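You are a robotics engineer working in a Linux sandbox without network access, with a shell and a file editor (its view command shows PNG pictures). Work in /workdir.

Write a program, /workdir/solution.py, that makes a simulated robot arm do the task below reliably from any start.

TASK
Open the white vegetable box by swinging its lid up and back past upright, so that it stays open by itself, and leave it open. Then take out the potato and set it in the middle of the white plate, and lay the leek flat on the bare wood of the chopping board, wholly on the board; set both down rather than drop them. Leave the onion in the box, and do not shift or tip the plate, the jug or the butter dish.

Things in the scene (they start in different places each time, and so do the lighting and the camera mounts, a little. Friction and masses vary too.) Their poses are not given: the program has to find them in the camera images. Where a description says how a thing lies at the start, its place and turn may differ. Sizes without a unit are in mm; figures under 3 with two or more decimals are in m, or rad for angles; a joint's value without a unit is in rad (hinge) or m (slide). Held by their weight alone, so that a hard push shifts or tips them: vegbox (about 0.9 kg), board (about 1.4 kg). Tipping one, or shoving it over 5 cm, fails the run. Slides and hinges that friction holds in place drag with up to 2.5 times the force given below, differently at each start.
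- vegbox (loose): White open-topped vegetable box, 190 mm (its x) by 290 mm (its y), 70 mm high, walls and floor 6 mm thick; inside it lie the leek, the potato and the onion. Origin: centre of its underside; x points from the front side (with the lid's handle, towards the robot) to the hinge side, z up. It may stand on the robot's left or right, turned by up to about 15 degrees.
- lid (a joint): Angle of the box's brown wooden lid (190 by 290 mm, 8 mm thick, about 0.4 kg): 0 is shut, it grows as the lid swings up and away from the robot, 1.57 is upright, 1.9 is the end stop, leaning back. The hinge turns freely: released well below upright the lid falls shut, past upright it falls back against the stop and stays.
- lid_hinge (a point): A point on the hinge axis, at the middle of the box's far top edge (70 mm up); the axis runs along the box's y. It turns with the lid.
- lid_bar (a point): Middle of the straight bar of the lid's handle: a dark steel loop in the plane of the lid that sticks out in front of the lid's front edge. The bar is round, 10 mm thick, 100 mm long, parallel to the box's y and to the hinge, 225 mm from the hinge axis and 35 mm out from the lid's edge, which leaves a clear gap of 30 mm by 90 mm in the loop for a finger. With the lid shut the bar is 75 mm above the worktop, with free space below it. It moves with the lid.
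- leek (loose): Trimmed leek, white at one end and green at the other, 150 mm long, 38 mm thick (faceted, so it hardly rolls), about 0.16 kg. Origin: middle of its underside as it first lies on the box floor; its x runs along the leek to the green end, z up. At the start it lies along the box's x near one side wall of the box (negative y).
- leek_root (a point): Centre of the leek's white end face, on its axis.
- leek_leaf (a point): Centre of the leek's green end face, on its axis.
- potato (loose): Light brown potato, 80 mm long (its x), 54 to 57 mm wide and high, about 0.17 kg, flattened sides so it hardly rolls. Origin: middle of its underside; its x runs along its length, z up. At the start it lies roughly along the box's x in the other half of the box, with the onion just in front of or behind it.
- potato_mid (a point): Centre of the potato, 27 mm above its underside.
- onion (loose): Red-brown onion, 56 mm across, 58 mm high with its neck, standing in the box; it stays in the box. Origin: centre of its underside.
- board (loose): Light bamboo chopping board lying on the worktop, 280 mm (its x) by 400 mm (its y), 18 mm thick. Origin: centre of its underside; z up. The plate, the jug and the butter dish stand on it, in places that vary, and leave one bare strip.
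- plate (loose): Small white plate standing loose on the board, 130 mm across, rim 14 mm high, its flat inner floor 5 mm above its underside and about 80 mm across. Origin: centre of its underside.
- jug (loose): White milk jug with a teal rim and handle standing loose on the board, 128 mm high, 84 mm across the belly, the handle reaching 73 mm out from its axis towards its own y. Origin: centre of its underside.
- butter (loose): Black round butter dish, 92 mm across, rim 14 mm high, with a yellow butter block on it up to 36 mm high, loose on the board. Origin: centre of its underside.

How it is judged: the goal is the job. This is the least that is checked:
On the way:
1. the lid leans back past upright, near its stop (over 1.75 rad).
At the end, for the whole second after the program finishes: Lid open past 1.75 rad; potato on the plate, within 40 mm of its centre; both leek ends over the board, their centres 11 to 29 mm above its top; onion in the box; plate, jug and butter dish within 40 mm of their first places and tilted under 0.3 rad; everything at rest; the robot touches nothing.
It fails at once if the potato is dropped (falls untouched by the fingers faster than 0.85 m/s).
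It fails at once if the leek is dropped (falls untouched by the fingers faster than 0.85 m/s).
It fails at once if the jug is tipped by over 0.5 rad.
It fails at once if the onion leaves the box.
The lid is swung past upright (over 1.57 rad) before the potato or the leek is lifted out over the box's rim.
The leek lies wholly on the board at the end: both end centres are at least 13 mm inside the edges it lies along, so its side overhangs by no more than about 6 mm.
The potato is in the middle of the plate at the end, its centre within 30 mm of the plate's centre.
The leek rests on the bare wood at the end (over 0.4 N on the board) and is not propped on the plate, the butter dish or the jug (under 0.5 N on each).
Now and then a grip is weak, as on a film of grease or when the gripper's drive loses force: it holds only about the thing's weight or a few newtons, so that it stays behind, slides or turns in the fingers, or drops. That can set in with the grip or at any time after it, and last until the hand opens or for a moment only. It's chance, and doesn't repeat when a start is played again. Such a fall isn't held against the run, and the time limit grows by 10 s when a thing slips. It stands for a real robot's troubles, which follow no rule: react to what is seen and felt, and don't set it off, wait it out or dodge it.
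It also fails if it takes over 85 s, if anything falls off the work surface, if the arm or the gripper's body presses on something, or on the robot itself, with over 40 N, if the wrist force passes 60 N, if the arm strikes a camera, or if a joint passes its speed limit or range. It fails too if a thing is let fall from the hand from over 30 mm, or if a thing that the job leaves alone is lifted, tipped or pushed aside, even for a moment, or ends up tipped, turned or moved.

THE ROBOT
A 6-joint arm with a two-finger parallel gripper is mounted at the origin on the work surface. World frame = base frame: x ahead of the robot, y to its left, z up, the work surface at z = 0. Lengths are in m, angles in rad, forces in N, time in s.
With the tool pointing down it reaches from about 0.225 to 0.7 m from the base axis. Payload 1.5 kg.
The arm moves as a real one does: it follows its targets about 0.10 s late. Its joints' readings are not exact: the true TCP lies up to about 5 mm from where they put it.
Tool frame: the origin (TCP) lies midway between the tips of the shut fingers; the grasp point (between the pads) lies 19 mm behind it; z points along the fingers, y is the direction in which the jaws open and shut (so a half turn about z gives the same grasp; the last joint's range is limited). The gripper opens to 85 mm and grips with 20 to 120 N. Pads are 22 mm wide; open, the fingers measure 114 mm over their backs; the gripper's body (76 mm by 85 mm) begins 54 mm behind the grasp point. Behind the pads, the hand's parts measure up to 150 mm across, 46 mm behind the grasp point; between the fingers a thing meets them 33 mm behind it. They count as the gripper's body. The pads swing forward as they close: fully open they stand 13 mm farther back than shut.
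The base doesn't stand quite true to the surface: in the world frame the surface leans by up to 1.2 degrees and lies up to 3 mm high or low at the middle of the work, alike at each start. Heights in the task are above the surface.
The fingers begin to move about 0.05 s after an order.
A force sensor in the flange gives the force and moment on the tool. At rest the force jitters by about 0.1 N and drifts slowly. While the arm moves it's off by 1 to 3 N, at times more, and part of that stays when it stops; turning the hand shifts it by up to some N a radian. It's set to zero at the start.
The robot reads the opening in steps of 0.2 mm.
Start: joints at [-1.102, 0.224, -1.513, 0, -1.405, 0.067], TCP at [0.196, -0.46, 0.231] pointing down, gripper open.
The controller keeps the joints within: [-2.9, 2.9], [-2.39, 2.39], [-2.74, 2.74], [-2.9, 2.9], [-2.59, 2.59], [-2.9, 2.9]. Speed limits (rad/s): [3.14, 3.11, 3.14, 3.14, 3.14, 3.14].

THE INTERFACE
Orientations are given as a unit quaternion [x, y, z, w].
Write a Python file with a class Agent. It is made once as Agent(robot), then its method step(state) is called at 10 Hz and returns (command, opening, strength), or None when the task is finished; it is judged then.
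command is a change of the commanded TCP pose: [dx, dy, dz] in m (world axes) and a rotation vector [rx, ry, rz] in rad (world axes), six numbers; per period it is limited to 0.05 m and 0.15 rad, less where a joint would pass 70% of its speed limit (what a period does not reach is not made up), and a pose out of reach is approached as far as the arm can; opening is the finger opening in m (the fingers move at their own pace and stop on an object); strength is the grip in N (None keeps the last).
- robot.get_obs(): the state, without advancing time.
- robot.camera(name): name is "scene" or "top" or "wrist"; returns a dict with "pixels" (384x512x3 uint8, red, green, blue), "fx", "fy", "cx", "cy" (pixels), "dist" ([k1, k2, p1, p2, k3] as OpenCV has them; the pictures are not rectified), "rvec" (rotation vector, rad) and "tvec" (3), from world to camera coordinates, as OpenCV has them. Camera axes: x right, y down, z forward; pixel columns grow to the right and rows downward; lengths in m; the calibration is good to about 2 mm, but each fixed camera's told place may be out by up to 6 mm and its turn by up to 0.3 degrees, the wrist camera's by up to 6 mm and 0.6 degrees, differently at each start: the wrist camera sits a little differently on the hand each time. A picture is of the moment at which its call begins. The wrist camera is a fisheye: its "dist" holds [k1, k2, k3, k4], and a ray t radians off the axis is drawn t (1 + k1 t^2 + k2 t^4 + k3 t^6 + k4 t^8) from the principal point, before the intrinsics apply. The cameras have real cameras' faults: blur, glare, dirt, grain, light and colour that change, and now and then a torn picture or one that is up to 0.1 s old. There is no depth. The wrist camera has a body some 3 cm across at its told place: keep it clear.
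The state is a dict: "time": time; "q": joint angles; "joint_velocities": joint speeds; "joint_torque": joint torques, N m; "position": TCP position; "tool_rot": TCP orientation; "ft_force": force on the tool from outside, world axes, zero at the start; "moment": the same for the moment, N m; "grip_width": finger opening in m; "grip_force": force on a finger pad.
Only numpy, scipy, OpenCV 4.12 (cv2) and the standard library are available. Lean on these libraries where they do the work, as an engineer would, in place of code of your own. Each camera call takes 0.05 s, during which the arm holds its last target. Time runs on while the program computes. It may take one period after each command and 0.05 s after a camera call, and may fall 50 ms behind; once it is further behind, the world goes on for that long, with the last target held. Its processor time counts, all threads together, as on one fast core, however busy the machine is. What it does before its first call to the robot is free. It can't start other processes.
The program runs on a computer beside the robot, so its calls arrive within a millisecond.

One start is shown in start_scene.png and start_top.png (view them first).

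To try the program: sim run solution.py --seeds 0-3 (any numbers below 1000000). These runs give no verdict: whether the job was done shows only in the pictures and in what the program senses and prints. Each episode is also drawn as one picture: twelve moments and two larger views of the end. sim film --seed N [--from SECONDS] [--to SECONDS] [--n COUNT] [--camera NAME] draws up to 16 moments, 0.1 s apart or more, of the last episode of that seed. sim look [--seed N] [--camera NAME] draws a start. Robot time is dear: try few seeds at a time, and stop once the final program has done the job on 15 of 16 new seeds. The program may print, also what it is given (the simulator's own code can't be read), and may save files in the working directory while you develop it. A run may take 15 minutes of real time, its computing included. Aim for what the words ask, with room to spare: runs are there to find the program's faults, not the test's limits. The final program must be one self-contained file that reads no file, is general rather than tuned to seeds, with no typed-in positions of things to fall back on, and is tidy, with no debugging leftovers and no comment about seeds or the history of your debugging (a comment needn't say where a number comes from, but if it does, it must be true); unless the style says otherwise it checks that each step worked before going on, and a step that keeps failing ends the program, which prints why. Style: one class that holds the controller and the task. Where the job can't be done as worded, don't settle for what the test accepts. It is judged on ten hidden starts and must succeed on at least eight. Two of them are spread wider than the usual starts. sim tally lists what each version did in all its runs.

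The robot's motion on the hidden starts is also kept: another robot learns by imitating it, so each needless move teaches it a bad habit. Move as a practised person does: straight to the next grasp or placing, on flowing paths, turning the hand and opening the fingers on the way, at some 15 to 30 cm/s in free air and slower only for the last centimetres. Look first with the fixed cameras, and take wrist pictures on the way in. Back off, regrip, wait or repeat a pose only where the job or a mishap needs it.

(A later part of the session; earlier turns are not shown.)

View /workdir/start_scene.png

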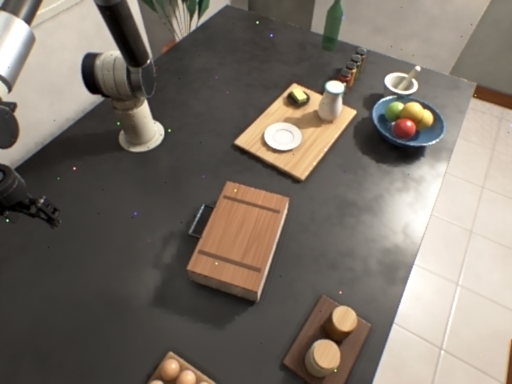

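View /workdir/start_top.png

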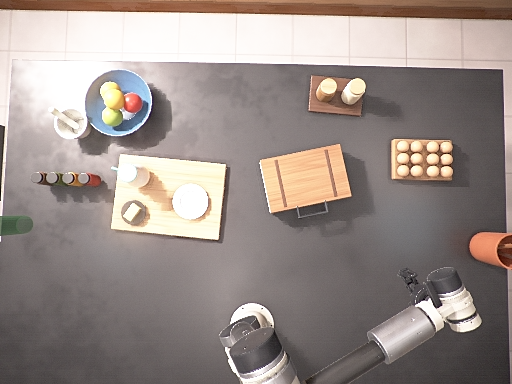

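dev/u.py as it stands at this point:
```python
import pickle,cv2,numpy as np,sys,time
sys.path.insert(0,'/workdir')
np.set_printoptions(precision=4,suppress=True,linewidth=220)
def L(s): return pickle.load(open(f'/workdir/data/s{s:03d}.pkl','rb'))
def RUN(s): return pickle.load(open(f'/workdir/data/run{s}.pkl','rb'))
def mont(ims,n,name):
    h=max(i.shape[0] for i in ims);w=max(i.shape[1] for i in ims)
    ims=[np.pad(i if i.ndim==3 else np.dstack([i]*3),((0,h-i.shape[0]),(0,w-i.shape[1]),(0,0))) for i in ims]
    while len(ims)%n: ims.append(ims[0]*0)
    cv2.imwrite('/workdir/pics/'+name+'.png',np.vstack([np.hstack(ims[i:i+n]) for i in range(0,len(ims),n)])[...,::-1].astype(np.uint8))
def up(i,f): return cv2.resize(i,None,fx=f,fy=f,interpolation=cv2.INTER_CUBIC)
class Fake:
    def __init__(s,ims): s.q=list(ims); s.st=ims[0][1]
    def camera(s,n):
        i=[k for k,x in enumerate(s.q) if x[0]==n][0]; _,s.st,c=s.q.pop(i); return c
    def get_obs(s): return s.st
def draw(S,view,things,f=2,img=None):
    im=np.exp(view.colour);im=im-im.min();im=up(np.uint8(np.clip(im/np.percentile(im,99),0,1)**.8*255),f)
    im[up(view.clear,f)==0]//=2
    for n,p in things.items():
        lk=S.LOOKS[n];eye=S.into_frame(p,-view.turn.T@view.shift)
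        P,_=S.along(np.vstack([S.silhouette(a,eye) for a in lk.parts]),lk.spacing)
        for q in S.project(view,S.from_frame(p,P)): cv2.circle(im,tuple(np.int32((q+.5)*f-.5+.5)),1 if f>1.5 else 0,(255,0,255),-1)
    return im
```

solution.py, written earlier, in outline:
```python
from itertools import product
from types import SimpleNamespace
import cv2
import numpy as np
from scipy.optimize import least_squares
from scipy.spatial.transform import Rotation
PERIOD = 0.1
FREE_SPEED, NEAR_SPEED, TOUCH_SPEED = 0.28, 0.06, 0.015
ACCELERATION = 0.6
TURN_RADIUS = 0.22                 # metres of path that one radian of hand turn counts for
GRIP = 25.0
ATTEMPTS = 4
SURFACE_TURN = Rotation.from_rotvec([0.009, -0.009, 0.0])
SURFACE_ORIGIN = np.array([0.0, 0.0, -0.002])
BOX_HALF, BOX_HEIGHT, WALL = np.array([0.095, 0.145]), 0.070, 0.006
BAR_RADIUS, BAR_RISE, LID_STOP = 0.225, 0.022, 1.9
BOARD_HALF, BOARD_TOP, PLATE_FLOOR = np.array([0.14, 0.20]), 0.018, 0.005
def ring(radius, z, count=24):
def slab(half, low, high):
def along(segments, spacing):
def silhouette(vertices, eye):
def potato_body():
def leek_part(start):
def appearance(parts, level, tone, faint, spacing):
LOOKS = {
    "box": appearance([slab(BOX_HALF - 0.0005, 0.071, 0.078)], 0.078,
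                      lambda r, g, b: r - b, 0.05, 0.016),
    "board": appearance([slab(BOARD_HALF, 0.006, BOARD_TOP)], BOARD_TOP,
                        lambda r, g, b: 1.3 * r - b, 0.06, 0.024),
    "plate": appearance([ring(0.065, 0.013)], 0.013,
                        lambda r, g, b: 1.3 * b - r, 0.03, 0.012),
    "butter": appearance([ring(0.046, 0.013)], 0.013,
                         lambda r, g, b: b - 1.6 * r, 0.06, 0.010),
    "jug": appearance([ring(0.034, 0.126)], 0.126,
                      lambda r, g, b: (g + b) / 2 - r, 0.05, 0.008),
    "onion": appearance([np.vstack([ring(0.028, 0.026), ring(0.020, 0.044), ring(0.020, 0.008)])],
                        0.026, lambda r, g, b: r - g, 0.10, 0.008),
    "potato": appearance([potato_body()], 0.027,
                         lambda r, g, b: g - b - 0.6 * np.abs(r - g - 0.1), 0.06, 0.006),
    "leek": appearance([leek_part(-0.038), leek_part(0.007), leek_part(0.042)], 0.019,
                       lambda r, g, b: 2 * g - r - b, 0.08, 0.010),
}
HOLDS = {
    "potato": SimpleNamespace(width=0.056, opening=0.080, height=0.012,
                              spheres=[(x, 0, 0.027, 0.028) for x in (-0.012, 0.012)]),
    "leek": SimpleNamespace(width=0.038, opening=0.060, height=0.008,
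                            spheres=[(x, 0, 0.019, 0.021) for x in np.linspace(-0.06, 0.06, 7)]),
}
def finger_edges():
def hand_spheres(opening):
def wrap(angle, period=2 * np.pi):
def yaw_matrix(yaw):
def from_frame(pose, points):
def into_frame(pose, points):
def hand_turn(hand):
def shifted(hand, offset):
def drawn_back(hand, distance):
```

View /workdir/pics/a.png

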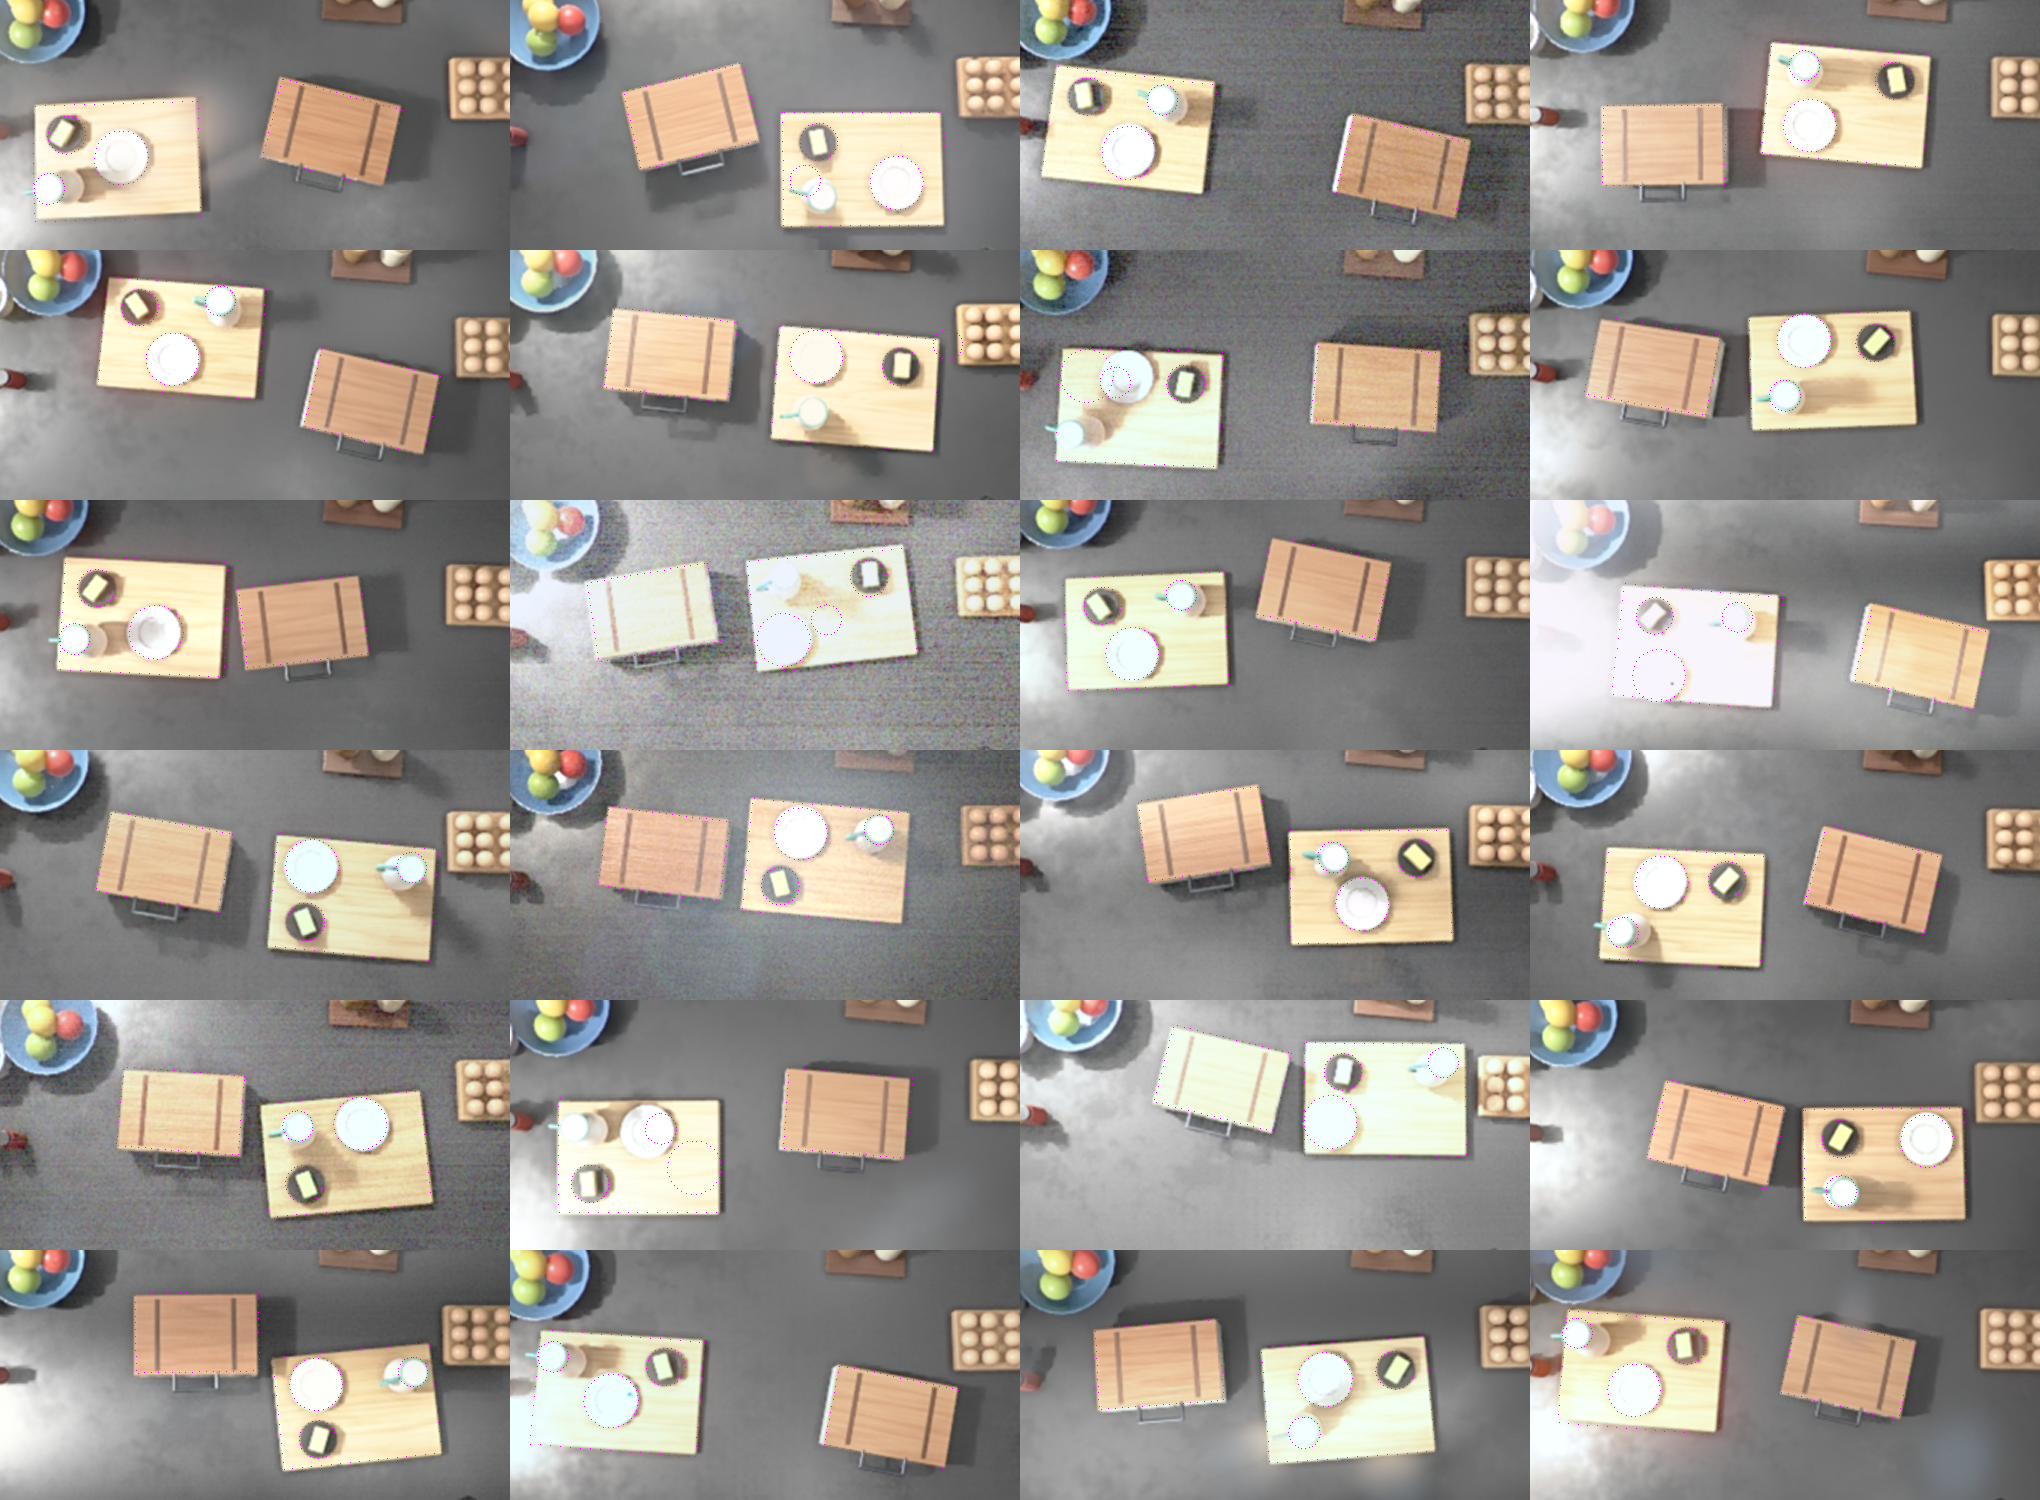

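```bash
cd /workdir/dev; cat > t2.py <<'E'
from u import *
import solution as S
o=[]
for s in (0,1,5,6,8,9,11,15,17,21,13,22):
    d=L(s);a=S.Agent(Fake([(n,d['st'],c) for n in('top','scene','wrist') for c in d[n]]));a.state=d['st']
    V=[a.picture('top',2),a.picture('scene',2)]
    b,k=S.search('board',V,(.52,0),(.25,.5),0,np.arange(-.5,.51,.04),.006)
    for v in V:
        t,_=S.from_above(v,b[:2]-(.17,.25),(113,166),.003,.144,lambda r,g,b:g-r)
        o.append(up(np.uint8(np.clip(t*600+110,0,255)),2))
mont(o,6,'a')
o=[]
for s,b in((0,[0.516,-0.2014,0.0,-0.2348]),(1,[0.553,0.165,0,0.22])):
    log,ims=RUN(s);a=S.Agent(Fake(ims));a.state=log[0][0];a.calibrate_wrist()
    for i in range(3):
        v=a.picture('wrist');p,q=S.refine('box',v,np.array(b),(.014,.014,.006,.04));print(s,p,q)
        o.append(draw(S,v,{'box':p},3.5)[150:1100,350:1000])
mont(o,3,'b')
E
python3 t2.py
```

View /workdir/pics/a.png

View /workdir/pics/b.png

```text
0 [ 0.5152 -0.2009  0.0022 -0.2256] 0.7377049180327869
0 [ 0.5153 -0.2013  0.0021 -0.23  ] 0.6557377049180327
0 [ 0.5144 -0.201   0.0026 -0.2299] 0.6065573770491803
1 [ 0.5586  0.1592 -0.0076  0.2348] 0.7704918032786885
1 [ 0.559   0.1585 -0.0073  0.238 ] 0.6065573770491803
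1 [ 0.574   0.1617 -0.0081  0.2358] 0.6065573770491803
```

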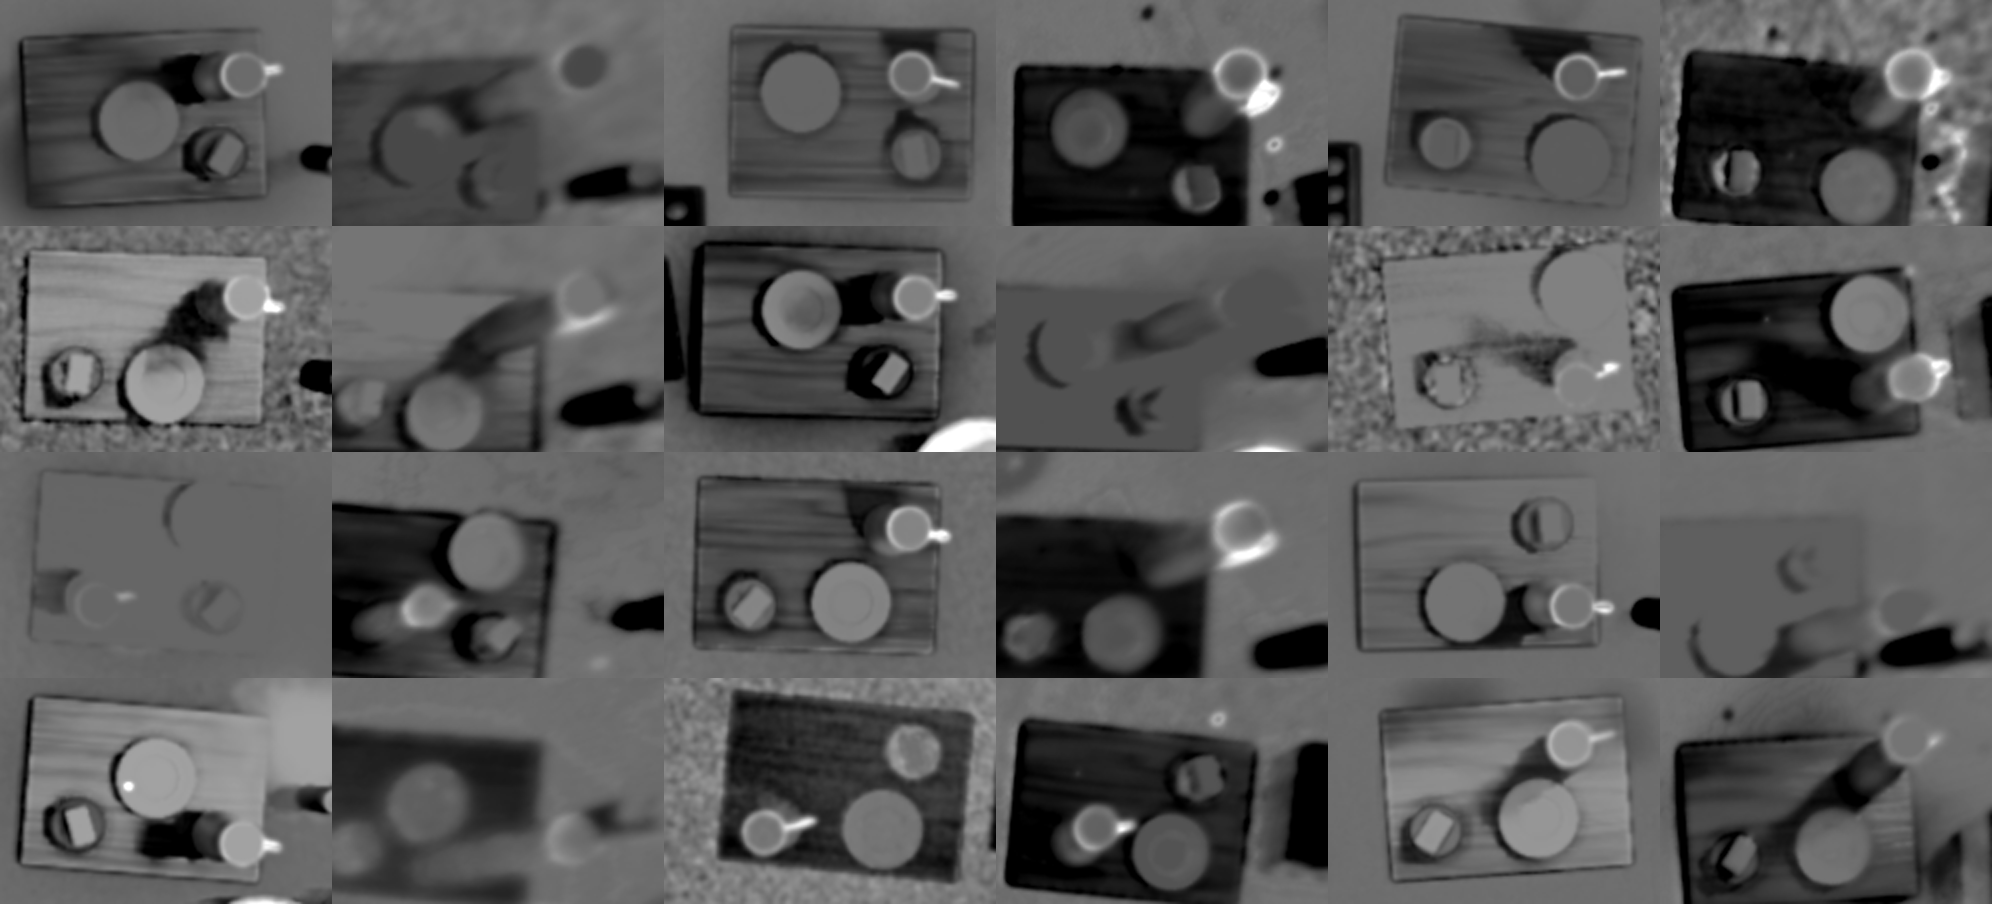

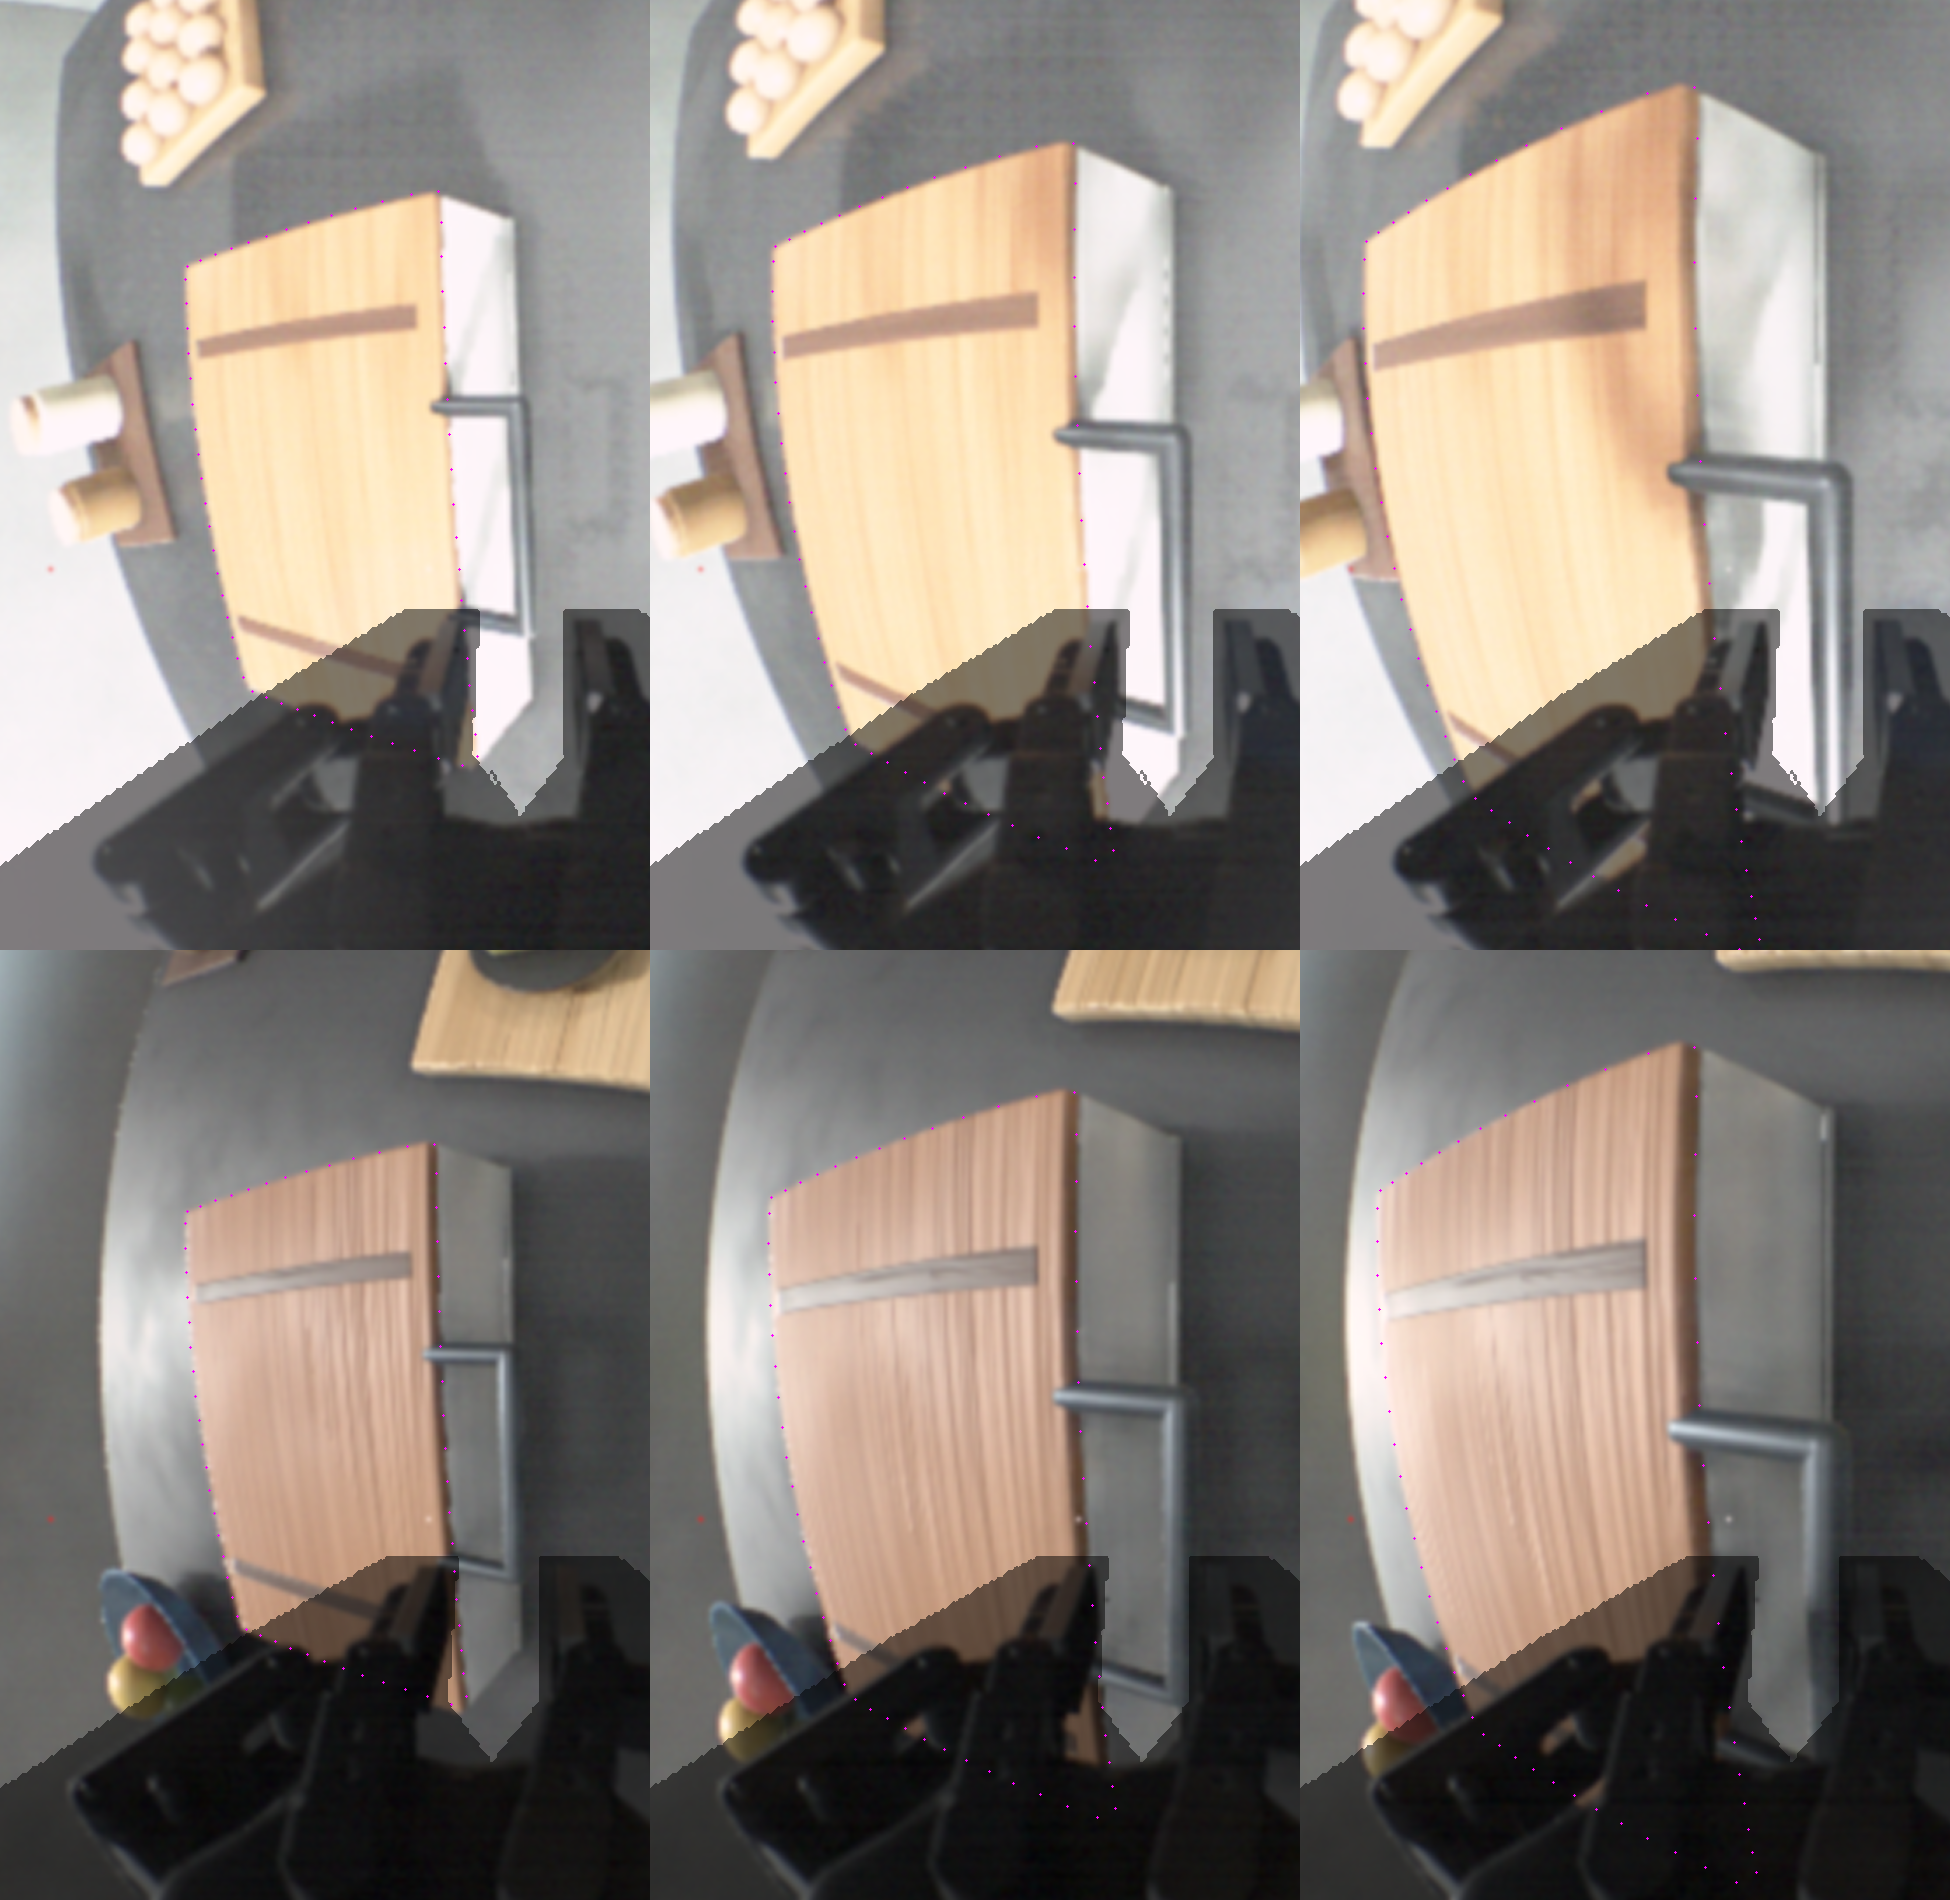

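```bash
cd /workdir; cat > dev/touch.py <<'E'
import numpy as np
from scipy.spatial.transform import Rotation as Rot
class Agent:
    def __init__(s, robot): s.g=s.run()
    def step(s, st):
        s.st=st; return next(s.g,None)
    def mv(s,g,T,r=0):
        d=g-s.p;s.p=np.array(g);n=int(T*10)
        w=np.sin(np.pi*(np.arange(n)+.5)/n)**2; w/=w.sum()
        for k in w: yield np.r_[d,0,0,r]*k,0,20
    def run(s):
        s.p=s.st['position'].copy()
        for i,(x,y) in enumerate([(.27,-.42),(.72,-.04),(.25,.0),(.24,.40)]):
            yield from s.mv([x,y,.2],2.0 if i else .7,1.1 if i==1 else 0)
            yield from s.mv([x,y,.016],1.2)
            for _ in range(3): yield np.zeros(6),0,20
            f=s.st['ft_force'][2]
            while s.st['ft_force'][2]-f<3 and s.p[2]>-.02:
                s.p[2]-=.001; yield np.r_[0,0,-.001,0,0,0],0,20
            print(s.st['position'].round(4),round(s.st['ft_force'][2]-f,1))
            yield from s.mv([x,y,.2],1.0)
E
sim run dev/touch.py --seeds 2,6 || true
```

```text
seed 2: ran (23.4 s)
  peaks (forces smoothed over 0.04 s; joint_speed as a share of its limit): {'wrist_N': 42.5, 'joint_speed': 0.5}
  printed:
    [ 0.2702 -0.4201  0.0077] 3.4
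    [ 0.6979 -0.059   0.0024] 7.7
    [ 0.2279 -0.019   0.0047] 22.1
    [0.218  0.381  0.0034] 19.7
seed 6: ran (23.6 s)
  peaks (forces smoothed over 0.04 s; joint_speed as a share of its limit): {'wrist_N': 42.64, 'joint_speed': 0.5}
  printed:
    [ 0.2703 -0.4202  0.0064] 15.5
    [ 0.698  -0.059   0.0024] 6.9
    [ 0.228  -0.019   0.0047] 22.6
    [0.218  0.381  0.0034] 19.8
seed 2 drawn, picture: /workdir/pics/film_33_2.png
seed 6 drawn, picture: /workdir/pics/film_33_6.png
2 run
```

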